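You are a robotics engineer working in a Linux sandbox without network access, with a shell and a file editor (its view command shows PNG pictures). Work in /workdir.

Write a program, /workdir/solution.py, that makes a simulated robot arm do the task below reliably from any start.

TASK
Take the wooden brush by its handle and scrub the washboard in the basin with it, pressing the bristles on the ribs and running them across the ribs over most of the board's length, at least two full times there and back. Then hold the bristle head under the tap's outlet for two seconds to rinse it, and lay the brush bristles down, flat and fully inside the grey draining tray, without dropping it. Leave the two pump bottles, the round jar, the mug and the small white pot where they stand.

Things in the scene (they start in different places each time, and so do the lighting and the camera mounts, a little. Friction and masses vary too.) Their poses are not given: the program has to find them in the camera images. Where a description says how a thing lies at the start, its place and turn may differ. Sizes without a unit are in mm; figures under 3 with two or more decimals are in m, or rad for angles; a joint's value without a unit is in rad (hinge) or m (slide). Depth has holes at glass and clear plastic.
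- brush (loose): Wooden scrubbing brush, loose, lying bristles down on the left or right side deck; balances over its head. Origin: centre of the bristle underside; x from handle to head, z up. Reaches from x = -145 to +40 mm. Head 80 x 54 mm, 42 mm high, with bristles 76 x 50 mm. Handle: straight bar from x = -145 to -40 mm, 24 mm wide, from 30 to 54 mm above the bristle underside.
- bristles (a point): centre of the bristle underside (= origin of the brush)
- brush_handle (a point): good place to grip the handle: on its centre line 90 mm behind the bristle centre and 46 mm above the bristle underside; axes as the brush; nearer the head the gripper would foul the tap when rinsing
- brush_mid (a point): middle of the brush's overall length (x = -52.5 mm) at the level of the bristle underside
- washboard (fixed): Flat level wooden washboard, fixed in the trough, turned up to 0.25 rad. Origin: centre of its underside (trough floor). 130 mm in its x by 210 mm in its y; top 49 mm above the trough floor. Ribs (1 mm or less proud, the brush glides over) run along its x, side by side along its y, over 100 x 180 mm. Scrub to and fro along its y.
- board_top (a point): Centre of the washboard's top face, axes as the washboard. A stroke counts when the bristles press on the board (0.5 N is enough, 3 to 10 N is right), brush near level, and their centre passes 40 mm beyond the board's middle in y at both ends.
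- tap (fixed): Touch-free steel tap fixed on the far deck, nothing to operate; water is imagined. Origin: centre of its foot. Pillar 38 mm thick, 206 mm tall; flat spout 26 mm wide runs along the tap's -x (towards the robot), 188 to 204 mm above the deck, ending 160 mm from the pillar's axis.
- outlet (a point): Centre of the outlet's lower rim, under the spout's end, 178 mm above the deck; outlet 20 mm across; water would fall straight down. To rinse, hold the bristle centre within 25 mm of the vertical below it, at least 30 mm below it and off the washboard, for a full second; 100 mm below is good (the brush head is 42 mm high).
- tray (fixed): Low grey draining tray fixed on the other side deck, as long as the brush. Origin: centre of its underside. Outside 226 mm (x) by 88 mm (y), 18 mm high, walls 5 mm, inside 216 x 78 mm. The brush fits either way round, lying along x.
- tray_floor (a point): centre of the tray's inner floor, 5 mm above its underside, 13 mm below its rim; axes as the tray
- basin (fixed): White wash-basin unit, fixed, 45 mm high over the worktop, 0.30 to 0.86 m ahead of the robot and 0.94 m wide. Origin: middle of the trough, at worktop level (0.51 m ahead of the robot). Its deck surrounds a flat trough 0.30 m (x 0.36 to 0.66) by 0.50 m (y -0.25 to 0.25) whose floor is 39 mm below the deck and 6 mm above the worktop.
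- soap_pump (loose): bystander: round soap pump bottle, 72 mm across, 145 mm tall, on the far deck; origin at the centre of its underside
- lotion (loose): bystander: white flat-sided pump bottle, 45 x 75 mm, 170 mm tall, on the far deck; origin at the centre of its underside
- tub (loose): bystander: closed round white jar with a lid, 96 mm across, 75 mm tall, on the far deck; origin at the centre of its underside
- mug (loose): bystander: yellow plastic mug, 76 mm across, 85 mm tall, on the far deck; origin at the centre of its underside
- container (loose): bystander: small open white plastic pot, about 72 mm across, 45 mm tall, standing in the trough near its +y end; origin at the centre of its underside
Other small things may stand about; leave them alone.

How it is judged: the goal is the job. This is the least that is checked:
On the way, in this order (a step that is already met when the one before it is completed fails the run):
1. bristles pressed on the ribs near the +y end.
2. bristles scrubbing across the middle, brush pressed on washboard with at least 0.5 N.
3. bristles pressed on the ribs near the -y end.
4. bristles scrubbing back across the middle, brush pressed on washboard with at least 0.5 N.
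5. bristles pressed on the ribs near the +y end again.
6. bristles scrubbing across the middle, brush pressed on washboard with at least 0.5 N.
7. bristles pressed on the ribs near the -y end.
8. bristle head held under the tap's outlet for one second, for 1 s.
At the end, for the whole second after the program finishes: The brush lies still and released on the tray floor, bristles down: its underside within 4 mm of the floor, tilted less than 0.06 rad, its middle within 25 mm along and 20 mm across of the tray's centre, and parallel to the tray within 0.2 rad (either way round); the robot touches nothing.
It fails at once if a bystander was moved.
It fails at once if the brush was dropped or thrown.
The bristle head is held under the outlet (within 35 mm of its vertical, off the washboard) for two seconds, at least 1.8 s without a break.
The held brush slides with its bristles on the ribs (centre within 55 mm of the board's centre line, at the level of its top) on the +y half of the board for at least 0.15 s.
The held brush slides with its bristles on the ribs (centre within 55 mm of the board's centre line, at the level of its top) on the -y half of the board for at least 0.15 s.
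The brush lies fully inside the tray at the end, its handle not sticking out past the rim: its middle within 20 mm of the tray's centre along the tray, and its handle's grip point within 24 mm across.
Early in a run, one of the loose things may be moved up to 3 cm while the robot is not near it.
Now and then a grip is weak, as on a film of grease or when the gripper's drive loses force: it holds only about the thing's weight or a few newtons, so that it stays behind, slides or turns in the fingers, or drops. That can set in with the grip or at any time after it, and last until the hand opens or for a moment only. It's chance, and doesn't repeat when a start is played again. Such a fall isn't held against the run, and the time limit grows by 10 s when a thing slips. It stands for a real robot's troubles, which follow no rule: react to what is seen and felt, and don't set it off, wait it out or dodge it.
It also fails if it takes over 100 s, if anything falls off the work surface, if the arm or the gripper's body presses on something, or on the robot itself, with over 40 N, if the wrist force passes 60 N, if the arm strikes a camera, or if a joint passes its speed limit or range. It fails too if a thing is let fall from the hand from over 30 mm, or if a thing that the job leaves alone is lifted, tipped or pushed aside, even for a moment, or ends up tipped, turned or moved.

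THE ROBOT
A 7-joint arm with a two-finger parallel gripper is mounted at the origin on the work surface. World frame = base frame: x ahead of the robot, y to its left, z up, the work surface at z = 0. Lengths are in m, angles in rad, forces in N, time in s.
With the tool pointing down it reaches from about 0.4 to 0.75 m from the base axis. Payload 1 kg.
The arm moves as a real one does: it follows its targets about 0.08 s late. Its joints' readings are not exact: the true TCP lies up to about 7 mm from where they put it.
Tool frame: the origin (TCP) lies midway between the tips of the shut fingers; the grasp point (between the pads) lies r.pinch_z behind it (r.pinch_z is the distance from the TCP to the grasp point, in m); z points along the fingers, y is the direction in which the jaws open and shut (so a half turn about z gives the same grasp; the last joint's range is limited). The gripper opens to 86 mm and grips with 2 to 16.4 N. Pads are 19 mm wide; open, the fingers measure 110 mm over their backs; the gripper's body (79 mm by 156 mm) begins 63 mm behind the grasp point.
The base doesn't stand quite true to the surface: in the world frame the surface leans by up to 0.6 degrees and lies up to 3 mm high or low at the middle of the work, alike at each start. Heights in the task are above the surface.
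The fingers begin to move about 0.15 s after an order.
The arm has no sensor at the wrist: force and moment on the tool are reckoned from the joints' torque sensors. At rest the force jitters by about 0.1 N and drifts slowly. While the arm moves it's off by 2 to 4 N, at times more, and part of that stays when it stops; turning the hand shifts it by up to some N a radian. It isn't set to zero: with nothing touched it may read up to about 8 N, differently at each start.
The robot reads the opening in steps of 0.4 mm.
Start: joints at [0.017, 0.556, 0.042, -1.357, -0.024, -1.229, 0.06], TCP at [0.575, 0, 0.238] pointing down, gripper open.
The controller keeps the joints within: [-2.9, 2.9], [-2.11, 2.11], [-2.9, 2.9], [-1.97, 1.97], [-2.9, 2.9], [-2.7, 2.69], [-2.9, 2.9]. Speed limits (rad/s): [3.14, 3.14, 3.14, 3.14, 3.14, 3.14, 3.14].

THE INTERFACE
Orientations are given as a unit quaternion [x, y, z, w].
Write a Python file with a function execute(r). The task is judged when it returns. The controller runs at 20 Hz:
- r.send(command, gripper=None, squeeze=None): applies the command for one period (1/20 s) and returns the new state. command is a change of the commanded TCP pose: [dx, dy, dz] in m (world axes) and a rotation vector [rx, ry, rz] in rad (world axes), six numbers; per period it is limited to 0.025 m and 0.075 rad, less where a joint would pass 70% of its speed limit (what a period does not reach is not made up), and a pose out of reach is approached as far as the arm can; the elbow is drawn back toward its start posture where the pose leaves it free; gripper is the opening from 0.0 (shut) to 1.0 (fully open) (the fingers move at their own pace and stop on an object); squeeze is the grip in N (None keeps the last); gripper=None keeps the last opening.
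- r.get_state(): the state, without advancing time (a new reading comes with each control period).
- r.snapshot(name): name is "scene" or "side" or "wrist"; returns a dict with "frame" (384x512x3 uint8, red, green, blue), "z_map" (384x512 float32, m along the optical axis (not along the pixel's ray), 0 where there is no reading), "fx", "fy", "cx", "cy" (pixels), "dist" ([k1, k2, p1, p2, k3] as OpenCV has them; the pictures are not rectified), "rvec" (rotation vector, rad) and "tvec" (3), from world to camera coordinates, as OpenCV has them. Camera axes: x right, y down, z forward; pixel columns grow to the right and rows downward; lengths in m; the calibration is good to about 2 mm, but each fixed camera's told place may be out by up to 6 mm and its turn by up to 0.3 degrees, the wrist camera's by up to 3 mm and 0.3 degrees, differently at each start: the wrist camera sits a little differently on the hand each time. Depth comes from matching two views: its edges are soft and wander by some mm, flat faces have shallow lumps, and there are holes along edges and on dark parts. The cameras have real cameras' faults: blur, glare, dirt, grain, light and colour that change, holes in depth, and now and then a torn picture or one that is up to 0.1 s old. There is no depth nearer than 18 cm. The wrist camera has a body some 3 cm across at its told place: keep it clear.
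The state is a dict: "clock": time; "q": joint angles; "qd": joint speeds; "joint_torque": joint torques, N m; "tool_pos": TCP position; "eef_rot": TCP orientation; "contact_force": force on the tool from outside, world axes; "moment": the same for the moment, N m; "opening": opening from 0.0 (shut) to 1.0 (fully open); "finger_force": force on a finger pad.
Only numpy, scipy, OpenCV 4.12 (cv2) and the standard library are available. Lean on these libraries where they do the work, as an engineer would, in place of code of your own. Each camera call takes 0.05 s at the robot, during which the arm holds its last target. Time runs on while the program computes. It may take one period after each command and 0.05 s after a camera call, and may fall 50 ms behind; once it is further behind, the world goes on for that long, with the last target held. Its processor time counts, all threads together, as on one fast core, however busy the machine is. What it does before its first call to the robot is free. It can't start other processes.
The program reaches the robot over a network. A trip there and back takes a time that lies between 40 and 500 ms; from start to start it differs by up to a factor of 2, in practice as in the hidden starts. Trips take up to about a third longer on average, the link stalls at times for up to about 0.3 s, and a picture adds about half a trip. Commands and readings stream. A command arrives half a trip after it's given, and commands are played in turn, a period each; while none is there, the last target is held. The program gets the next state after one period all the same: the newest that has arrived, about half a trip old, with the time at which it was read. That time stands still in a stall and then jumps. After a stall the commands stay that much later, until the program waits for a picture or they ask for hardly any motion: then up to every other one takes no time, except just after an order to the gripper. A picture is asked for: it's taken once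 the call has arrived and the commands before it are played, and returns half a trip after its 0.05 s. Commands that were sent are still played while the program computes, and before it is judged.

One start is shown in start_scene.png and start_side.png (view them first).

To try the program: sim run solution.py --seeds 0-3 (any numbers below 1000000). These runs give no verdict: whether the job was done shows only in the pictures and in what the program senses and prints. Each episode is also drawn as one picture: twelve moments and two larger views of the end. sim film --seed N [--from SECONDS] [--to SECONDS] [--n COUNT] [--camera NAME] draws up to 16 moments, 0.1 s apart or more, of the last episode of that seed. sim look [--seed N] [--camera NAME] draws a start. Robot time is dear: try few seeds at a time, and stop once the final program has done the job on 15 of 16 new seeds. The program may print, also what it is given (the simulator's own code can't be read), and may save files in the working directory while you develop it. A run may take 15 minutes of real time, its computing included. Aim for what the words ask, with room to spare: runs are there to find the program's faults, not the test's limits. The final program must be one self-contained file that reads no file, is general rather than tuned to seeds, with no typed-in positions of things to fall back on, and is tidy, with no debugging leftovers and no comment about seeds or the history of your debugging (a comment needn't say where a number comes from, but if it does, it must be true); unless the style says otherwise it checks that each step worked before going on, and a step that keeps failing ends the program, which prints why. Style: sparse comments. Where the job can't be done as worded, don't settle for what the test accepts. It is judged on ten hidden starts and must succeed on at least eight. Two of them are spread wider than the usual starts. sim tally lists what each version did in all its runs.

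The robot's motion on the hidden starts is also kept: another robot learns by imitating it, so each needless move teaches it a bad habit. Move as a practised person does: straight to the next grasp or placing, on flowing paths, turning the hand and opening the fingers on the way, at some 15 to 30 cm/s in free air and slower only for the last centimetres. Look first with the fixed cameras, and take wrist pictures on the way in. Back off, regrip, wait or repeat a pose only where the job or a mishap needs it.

View /workdir/start_scene.png

View /workdir/start_side.png

```bash
cd /workdir; ls -la; sim --help; sim run --help; sim look --help; sim film --help; python3 -V; nproc
```

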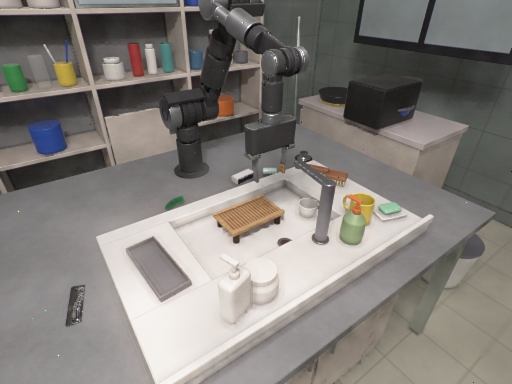

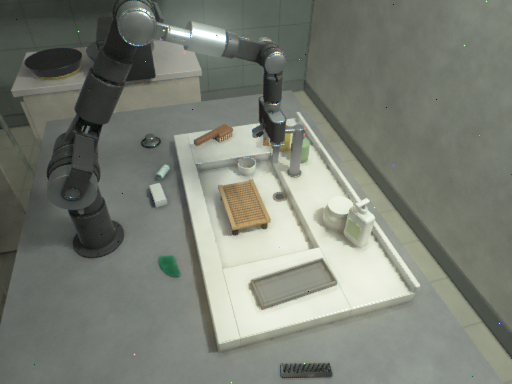

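```text
total 504
drwxr-xr-x  3 agent agent   4096 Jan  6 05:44 .
drwxr-xr-x 23 root  root    4096 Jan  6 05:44 ..
drwxr-xr-x  2 agent agent   4096 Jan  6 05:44 pics
-rw-r--r--  1 agent agent 245647 Jan  1  1970 start_scene.png
-rw-r--r--  1 agent agent 255339 Jan  1  1970 start_side.png
usage: sim [-h] {run,look,film,tally} ...

positional arguments:
  {run,look,film,tally}

options:
  -h, --help            show this help message and exit
usage: sim run [-h] [--seeds SEEDS] [--film] program

positional arguments:
  program

options:
  -h, --help     show this help message and exit
  --seeds SEEDS
  --film
usage: sim look [-h] [--seed SEED] [--camera CAMERA]

options:
  -h, --help       show this help message and exit
  --seed SEED
  --camera CAMERA
usage: sim film [-h] [--seed SEED] [--from START] [--to STOP] [--n N]
                [--camera CAMERA]

options:
  -h, --help       show this help message and exit
  --seed SEED
  --from START
  --to STOP
  --n N
  --camera CAMERA
Python 3.13.15
4
```

```bash
cd /workdir; mkdir -p data dev; cat > dev/grab.py <<'E'
import pickle, os, glob, numpy as np
def execute(r):
    s=r.get_state(); print(s, r.pinch_z, [a for a in dir(r) if not a.startswith('_')])
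    d={'state':s}
    for k in range(2):
      for n in ('scene','side','wrist'):
        d[n+str(k)]=r.snapshot(n); print(n, r.get_state()['clock'])
    i=len(glob.glob('/workdir/data/g*.pkl'))
    pickle.dump(d,open('/workdir/data/g%02d_%d.pkl'%(i,int(abs(d['scene0']['tvec'][0])*1e6)),'wb'))
E
time sim run dev/grab.py --seeds 0-7; ls data pics; python3 -c "import matplotlib"
```

```text
seed 0: ran (3.71 s)
  peaks (forces smoothed over 0.04 s; joint_speed as a share of its limit): {'wrist_N': 0.14, 'joint_speed': 0.0}
  printed:
    {'clock': 0.0, 'q': array([ 0.01655282,  0.55586136,  0.04358021, -1.36551644, -0.02159267,
           -1.22944699,  0.06033396]), 'qd': array([-5.69910453e-03, -5.24337725e-04, -3.75390400e-03,  4.65372501e-04,
           -1.68769285e-03, -6.18094875e-04, -9.60860870e-05]), 'joint_torque': array([-7.12915543e-01, -4.08329938e+01, -2.35749763e+00,  9.05809749e+00,
           -9.19385354e-01, -4.64063287e-01, -3.01667439e-02]), 'tool_pos': array([0.57133858, 0.00115563, 0.23544938]), 'eef_rot': array([ 9.99989543e-01,  3.31492219e-04, -4.42968598e-03, -1.08749009e-03]), 'contact_force': array([ 1.32515863,  1.04965681, -1.66266129]), 'moment': array([ 0.09797301, -0.20485267, -0.0523265 ]), 'finger_force': 0.0, 'opening': 1.0016366612111294} 0.0115 ['Unreachable', 'get_state', 'pinch_z', 'send', 'snapshot']
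    scene 0.2917
    side 0.7
    wrist 1.0917
    scene 1.4833
    side 1.9
    wrist 2.2917
seed 1: ran (3.28 s)
  peaks (forces smoothed over 0.04 s; joint_speed as a share of its limit): {'wrist_N': 0.14, 'joint_speed': 0.0}
  printed:
    {'clock': 0.0, 'q': array([ 0.01657401,  0.55588078,  0.04355066, -1.36553753, -0.02158669,
           -1.22939094,  0.06029207]), 'qd': array([-5.61152155e-03, -3.01908318e-04, -2.61121394e-03,  9.83509105e-04,
           -1.61251103e-03, -1.07271891e-03,  7.55049315e-05]), 'joint_torque': array([  1.1987581 , -40.1813104 ,  -0.65077698,   9.3688998 ,
            -0.39386219,   0.05264077,  -0.1570261 ]), 'tool_pos': array([0.57134338, 0.00115508, 0.23543256]), 'eef_rot': array([ 9.99989575e-01,  3.49609423e-04, -4.42197077e-03, -1.08358517e-03]), 'contact_force': array([-0.25735471, -2.06822152, -0.45754335]), 'moment': array([-0.03586646,  0.03076587, -0.16801536]), 'finger_force': 0.0, 'opening': 1.0016366612111294} 0.0115 ['Unreachable', 'get_state', 'pinch_z', 'send', 'snapshot']
    scene 0.2333
    side 0.5667
    wrist 0.9
    scene 1.2333
    side 1.5583
    wrist 1.8833
seed 2: ran (4.07 s)
  peaks (forces smoothed over 0.04 s; joint_speed as a share of its limit): {'wrist_N': 0.14, 'joint_speed': 0.0}
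  printed:
    {'clock': 0.0, 'q': array([ 0.01660254,  0.5558815 ,  0.04356429, -1.36551841, -0.02160974,
           -1.22937394,  0.0603062 ]), 'qd': array([-4.72681365e-03, -6.29412757e-05, -2.89894842e-03,  2.87314870e-05,
           -1.68644738e-03, -1.37832221e-03, -1.09634727e-04]), 'joint_torque': array([-2.02024681e-01, -4.08718317e+01, -1.89941565e+00,  9.64363593e+00,
           -8.43492060e-01, -6.46187482e-02, -1.04878417e-02]), 'tool_pos': array([0.5713586 , 0.00117228, 0.23543861]), 'eef_rot': array([ 9.99989656e-01,  3.66301875e-04, -4.40373090e-03, -1.07725468e-03]), 'contact_force': array([-0.11246507,  0.08959727, -1.71095549]), 'moment': array([ 0.12820476, -0.01076114, -0.01313407]), 'finger_force': 0.0, 'opening': 1.0016366612111294} 0.0115 ['Unreachable', 'get_state', 'pinch_z', 'send', 'snapshot']
    scene 0.3167
    side 0.775
    wrist 1.2333
    scene 1.7083
    side 2.1667
    wrist 2.625
seed 3: ran (3.82 s)
  peaks (forces smoothed over 0.04 s; joint_speed as a share of its limit): {'wrist_N': 0.14, 'joint_speed': 0.0}
  printed:
    {'clock': 0.0, 'q': array([ 0.01658198,  0.55587769,  0.04354312, -1.36552082, -0.02155817,
           -1.22940211,  0.06031288]), 'qd': array([-5.03944843e-03,  5.52652882e-05, -3.37607367e-03,  1.68181956e-04,
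           -1.97661861e-03, -1.89176616e-03, -1.87740203e-04]), 'joint_torque': array([ -0.58152716, -39.0690242 ,  -2.04261564,   8.24671254,
            -0.65942572,  -0.27853197,   0.05474582]), 'tool_pos': array([0.57134568, 0.0011641 , 0.23543903]), 'eef_rot': array([ 9.99989583e-01,  3.34978392e-04, -4.41845865e-03, -1.09507108e-03]), 'contact_force': array([0.82001117, 0.70395998, 1.45800867]), 'moment': array([ 0.02872037, -0.11658237,  0.02807096]), 'finger_force': 0.0, 'opening': 1.0016366612111294} 0.0115 ['Unreachable', 'get_state', 'pinch_z', 'send', 'snapshot']
    scene 0.2833
    side 0.7
    wrist 1.125
    scene 1.55
    side 1.9583
    wrist 2.3917
seed 4: ran (3.89 s)
  peaks (forces smoothed over 0.04 s; joint_speed as a share of its limit): {'wrist_N': 0.14, 'joint_speed': 0.0}
  printed:
    {'clock': 0.0, 'q': array([ 0.01657901,  0.55588167,  0.04355831, -1.36550383, -0.02158227,
           -1.22940355,  0.06026689]), 'qd': array([-0.00527334, -0.00054226, -0.00353284,  0.00060663, -0.00174691,
           -0.00164732, -0.00018929]), 'joint_torque': array([  0.40336994, -40.29395654,  -1.03368258,  10.41164418,
            -0.54499883,   0.80280999,  -0.06319802]), 'tool_pos': array([0.57135434, 0.00116341, 0.23544254]), 'eef_rot': array([ 9.99989608e-01,  3.66846820e-04, -4.41204020e-03, -1.08821637e-03]), 'contact_force': array([-2.84290656, -0.88115522, -0.49011697]), 'moment': array([-0.10363537,  0.40048102, -0.03969998]), 'finger_force': 0.0, 'opening': 1.0016366612111294} 0.0115 ['Unreachable', 'get_state', 'pinch_z', 'send', 'snapshot']
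    scene 0.3083
    side 0.775
    wrist 1.1917
    scene 1.625
    side 2.0417
    wrist 2.4667
seed 5: ran (3.17 s)
  peaks (forces smoothed over 0.04 s; joint_speed as a share of its limit): {'wrist_N': 0.14, 'joint_speed': 0.0}
  printed:
    {'clock': 0.0, 'q': array([ 0.01658358,  0.5558592 ,  0.0435528 , -1.36555314, -0.02157824,
           -1.22943018,  0.06026048]), 'qd': array([-0.00539394, -0.0008072 , -0.00307575,  0.00045604, -0.00171262,
           -0.00228274, -0.00053655]), 'joint_torque': array([  0.24989108, -40.21215619,  -1.21693808,   9.39328141,
            -0.12231564,   0.09959247,   0.19849111]), 'tool_pos': array([0.57132546, 0.00116312, 0.2354394 ]), 'eef_rot': array([ 9.99989490e-01,  3.69878431e-04, -4.43879722e-03, -1.08672924e-03]), 'contact_force': array([-0.3826656 , -1.00797832, -0.42230538]), 'moment': array([-0.38152829,  0.07218593,  0.18513187]), 'finger_force': 0.0, 'opening': 1.0016366612111294} 0.0115 ['Unreachable', 'get_state', 'pinch_z', 'send', 'snapshot']
    scene 0.2167
    side 0.5167
    wrist 0.8417
    scene 1.15
    side 1.4667
    wrist 1.7833
seed 6: ran (4.12 s)
  peaks (forces smoothed over 0.04 s; joint_speed as a share of its limit): {'wrist_N': 0.14, 'joint_speed': 0.0}
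  printed:
    {'clock': 0.0, 'q': array([ 0.01655092,  0.55585572,  0.04355203, -1.36552991, -0.02161679,
           -1.2293776 ,  0.06029714]), 'qd': array([-0.00506069, -0.00058914, -0.00344901,  0.00065093, -0.00185472,
           -0.00168391, -0.00013257]), 'joint_torque': array([ -1.01705888, -39.86873871,  -2.47300439,   9.00011856,
            -1.21553276,  -0.08823813,  -0.18930823]), 'tool_pos': array([0.57135308, 0.00113425, 0.23545053]), 'eef_rot': array([ 9.99989697e-01,  3.41135788e-04, -4.39811344e-03, -1.07066219e-03]), 'contact_force': array([0.07032057, 1.87204064, 0.08460296]), 'moment': array([ 0.27165692,  0.00112677, -0.19241479]), 'finger_force': 0.0, 'opening': 1.0016366612111294} 0.0115 ['Unreachable', 'get_state', 'pinch_z', 'send', 'snapshot']
    scene 0.3167
    side 0.7583
    wrist 1.3167
    scene 1.7833
    side 2.2333
    wrist 2.6833
seed 7: ran (3.27 s)
  peaks (forces smoothed over 0.04 s; joint_speed as a share of its limit): {'wrist_N': 0.14, 'joint_speed': 0.0}
  printed:
    {'clock': 0.0, 'q': array([ 0.01655868,  0.55588239,  0.04354751, -1.36556127, -0.0215821 ,
           -1.22942331,  0.06029603]), 'qd': array([-0.00507306, -0.00022372, -0.00276637,  0.00012212, -0.00175591,
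           -0.00129303, -0.00041358]), 'joint_torque': array([  0.66033434, -39.96446198,  -1.10156636,   8.93938938,
            -0.36070385,  -0.17555839,  -0.06845999]), 'tool_pos': array([0.57132275, 0.00114507, 0.23542391]), 'eef_rot': array([ 9.99989451e-01,  3.38129267e-04, -4.45089920e-03, -1.08331562e-03]), 'contact_force': array([ 0.48714256, -1.22567311, -0.04237836]), 'moment': array([-0.14981564, -0.0485178 , -0.07005148]), 'finger_force': 0.0, 'opening': 1.0016366612111294} 0.0115 ['Unreachable', 'get_state', 'pinch_z', 'send', 'snapshot']
    scene 0.2333
    side 0.55
    wrist 0.8833
    scene 1.2167
    side 1.5417
    wrist 1.875
8 run
data:
g00_304961.pkl
g01_302070.pkl
g02_319826.pkl
g03_333505.pkl
g04_306404.pkl
g05_288367.pkl
g06_277099.pkl
g07_322795.pkl

pics:

real	0m17.552s
user	0m0.029s
sys	0m0.004s
Traceback (most recent call last):
  File "<string>", line 1, in <module>
    import matplotlib
ModuleNotFoundError: No module named 'matplotlib'
```

```bash
cd /workdir; cat > dev/show.py <<'E'
import pickle,glob,cv2,numpy as np
fs=sorted(glob.glob('data/g*.pkl'))
D=[pickle.load(open(f,'rb')) for f in fs]
for n in('scene','side','wrist'):
    ims=[d[n+'0']['frame'][...,::-1] for d in D]
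    cv2.imwrite(f'pics/m_{n}.png',np.vstack([np.hstack(ims[i:i+4]) for i in (0,4)]))
    for d in D[:3]:
        c=d[n+'0'];R=cv2.Rodrigues(np.array(c['rvec']))[0]
        print(n,[round(c[k],1) for k in('fx','fy','cx','cy')],np.round(c['dist'],3),(-R.T@c['tvec']).round(3),R[2].round(3),R[0].round(3), c.keys())
E
python3 dev/show.py
```

View /workdir/pics/m_scene.png

View /workdir/pics/m_side.png

View /workdir/pics/m_wrist.png

```text
scene [313.4, 313.0, 255.5, 190.4] [-0.051  0.063 -0.     0.001 -0.022] [ 1.179 -0.469  0.681] [-0.68   0.487 -0.548] [ 0.584  0.812 -0.004] dict_keys(['frame', 'z_map', 'fx', 'fy', 'cx', 'cy', 'dist', 'rvec', 'tvec'])
scene [313.4, 313.0, 255.5, 190.4] [-0.051  0.063 -0.     0.001 -0.022] [ 1.19  -0.495  0.686] [-0.674  0.493 -0.55 ] [0.588 0.809 0.005] dict_keys(['frame', 'z_map', 'fx', 'fy', 'cx', 'cy', 'dist', 'rvec', 'tvec'])
scene [313.4, 313.0, 255.5, 190.4] [-0.051  0.063 -0.     0.001 -0.022] [ 1.174 -0.475  0.687] [-0.655  0.484 -0.581] [ 0.604  0.797 -0.017] dict_keys(['frame', 'z_map', 'fx', 'fy', 'cx', 'cy', 'dist', 'rvec', 'tvec'])
side [391.7, 391.7, 253.0, 173.7] [0. 0. 0. 0. 0.] [ 0.277 -0.938  0.978] [ 0.191  0.737 -0.648] [ 0.97  -0.244  0.008] dict_keys(['frame', 'z_map', 'fx', 'fy', 'cx', 'cy', 'dist', 'rvec', 'tvec'])
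side [391.7, 391.7, 253.0, 173.7] [0. 0. 0. 0. 0.] [ 0.259 -0.949  0.985] [ 0.212  0.73  -0.65 ] [ 0.957 -0.291 -0.015] dict_keys(['frame', 'z_map', 'fx', 'fy', 'cx', 'cy', 'dist', 'rvec', 'tvec'])
side [391.7, 391.7, 253.0, 173.7] [0. 0. 0. 0. 0.] [ 0.276 -0.951  0.981] [ 0.189  0.742 -0.643] [ 0.967 -0.255 -0.01 ] dict_keys(['frame', 'z_map', 'fx', 'fy', 'cx', 'cy', 'dist', 'rvec', 'tvec'])
wrist [395.4, 395.4, 253.0, 173.7] [0. 0. 0. 0. 0.] [ 0.658 -0.002  0.379] [-0.326  0.002 -0.945] [ 0.001 -1.    -0.002] dict_keys(['frame', 'z_map', 'fx', 'fy', 'cx', 'cy', 'dist', 'rvec', 'tvec'])
wrist [395.4, 395.4, 253.0, 173.7] [0. 0. 0. 0. 0.] [ 0.658 -0.002  0.379] [-0.326  0.002 -0.945] [ 0.001 -1.    -0.002] dict_keys(['frame', 'z_map', 'fx', 'fy', 'cx', 'cy', 'dist', 'rvec', 'tvec'])
wrist [395.4, 395.4, 253.0, 173.7] [0. 0. 0. 0. 0.] [ 0.658 -0.002  0.379] [-0.326  0.002 -0.945] [ 0.001 -1.    -0.002] dict_keys(['frame', 'z_map', 'fx', 'fy', 'cx', 'cy', 'dist', 'rvec', 'tvec'])
```

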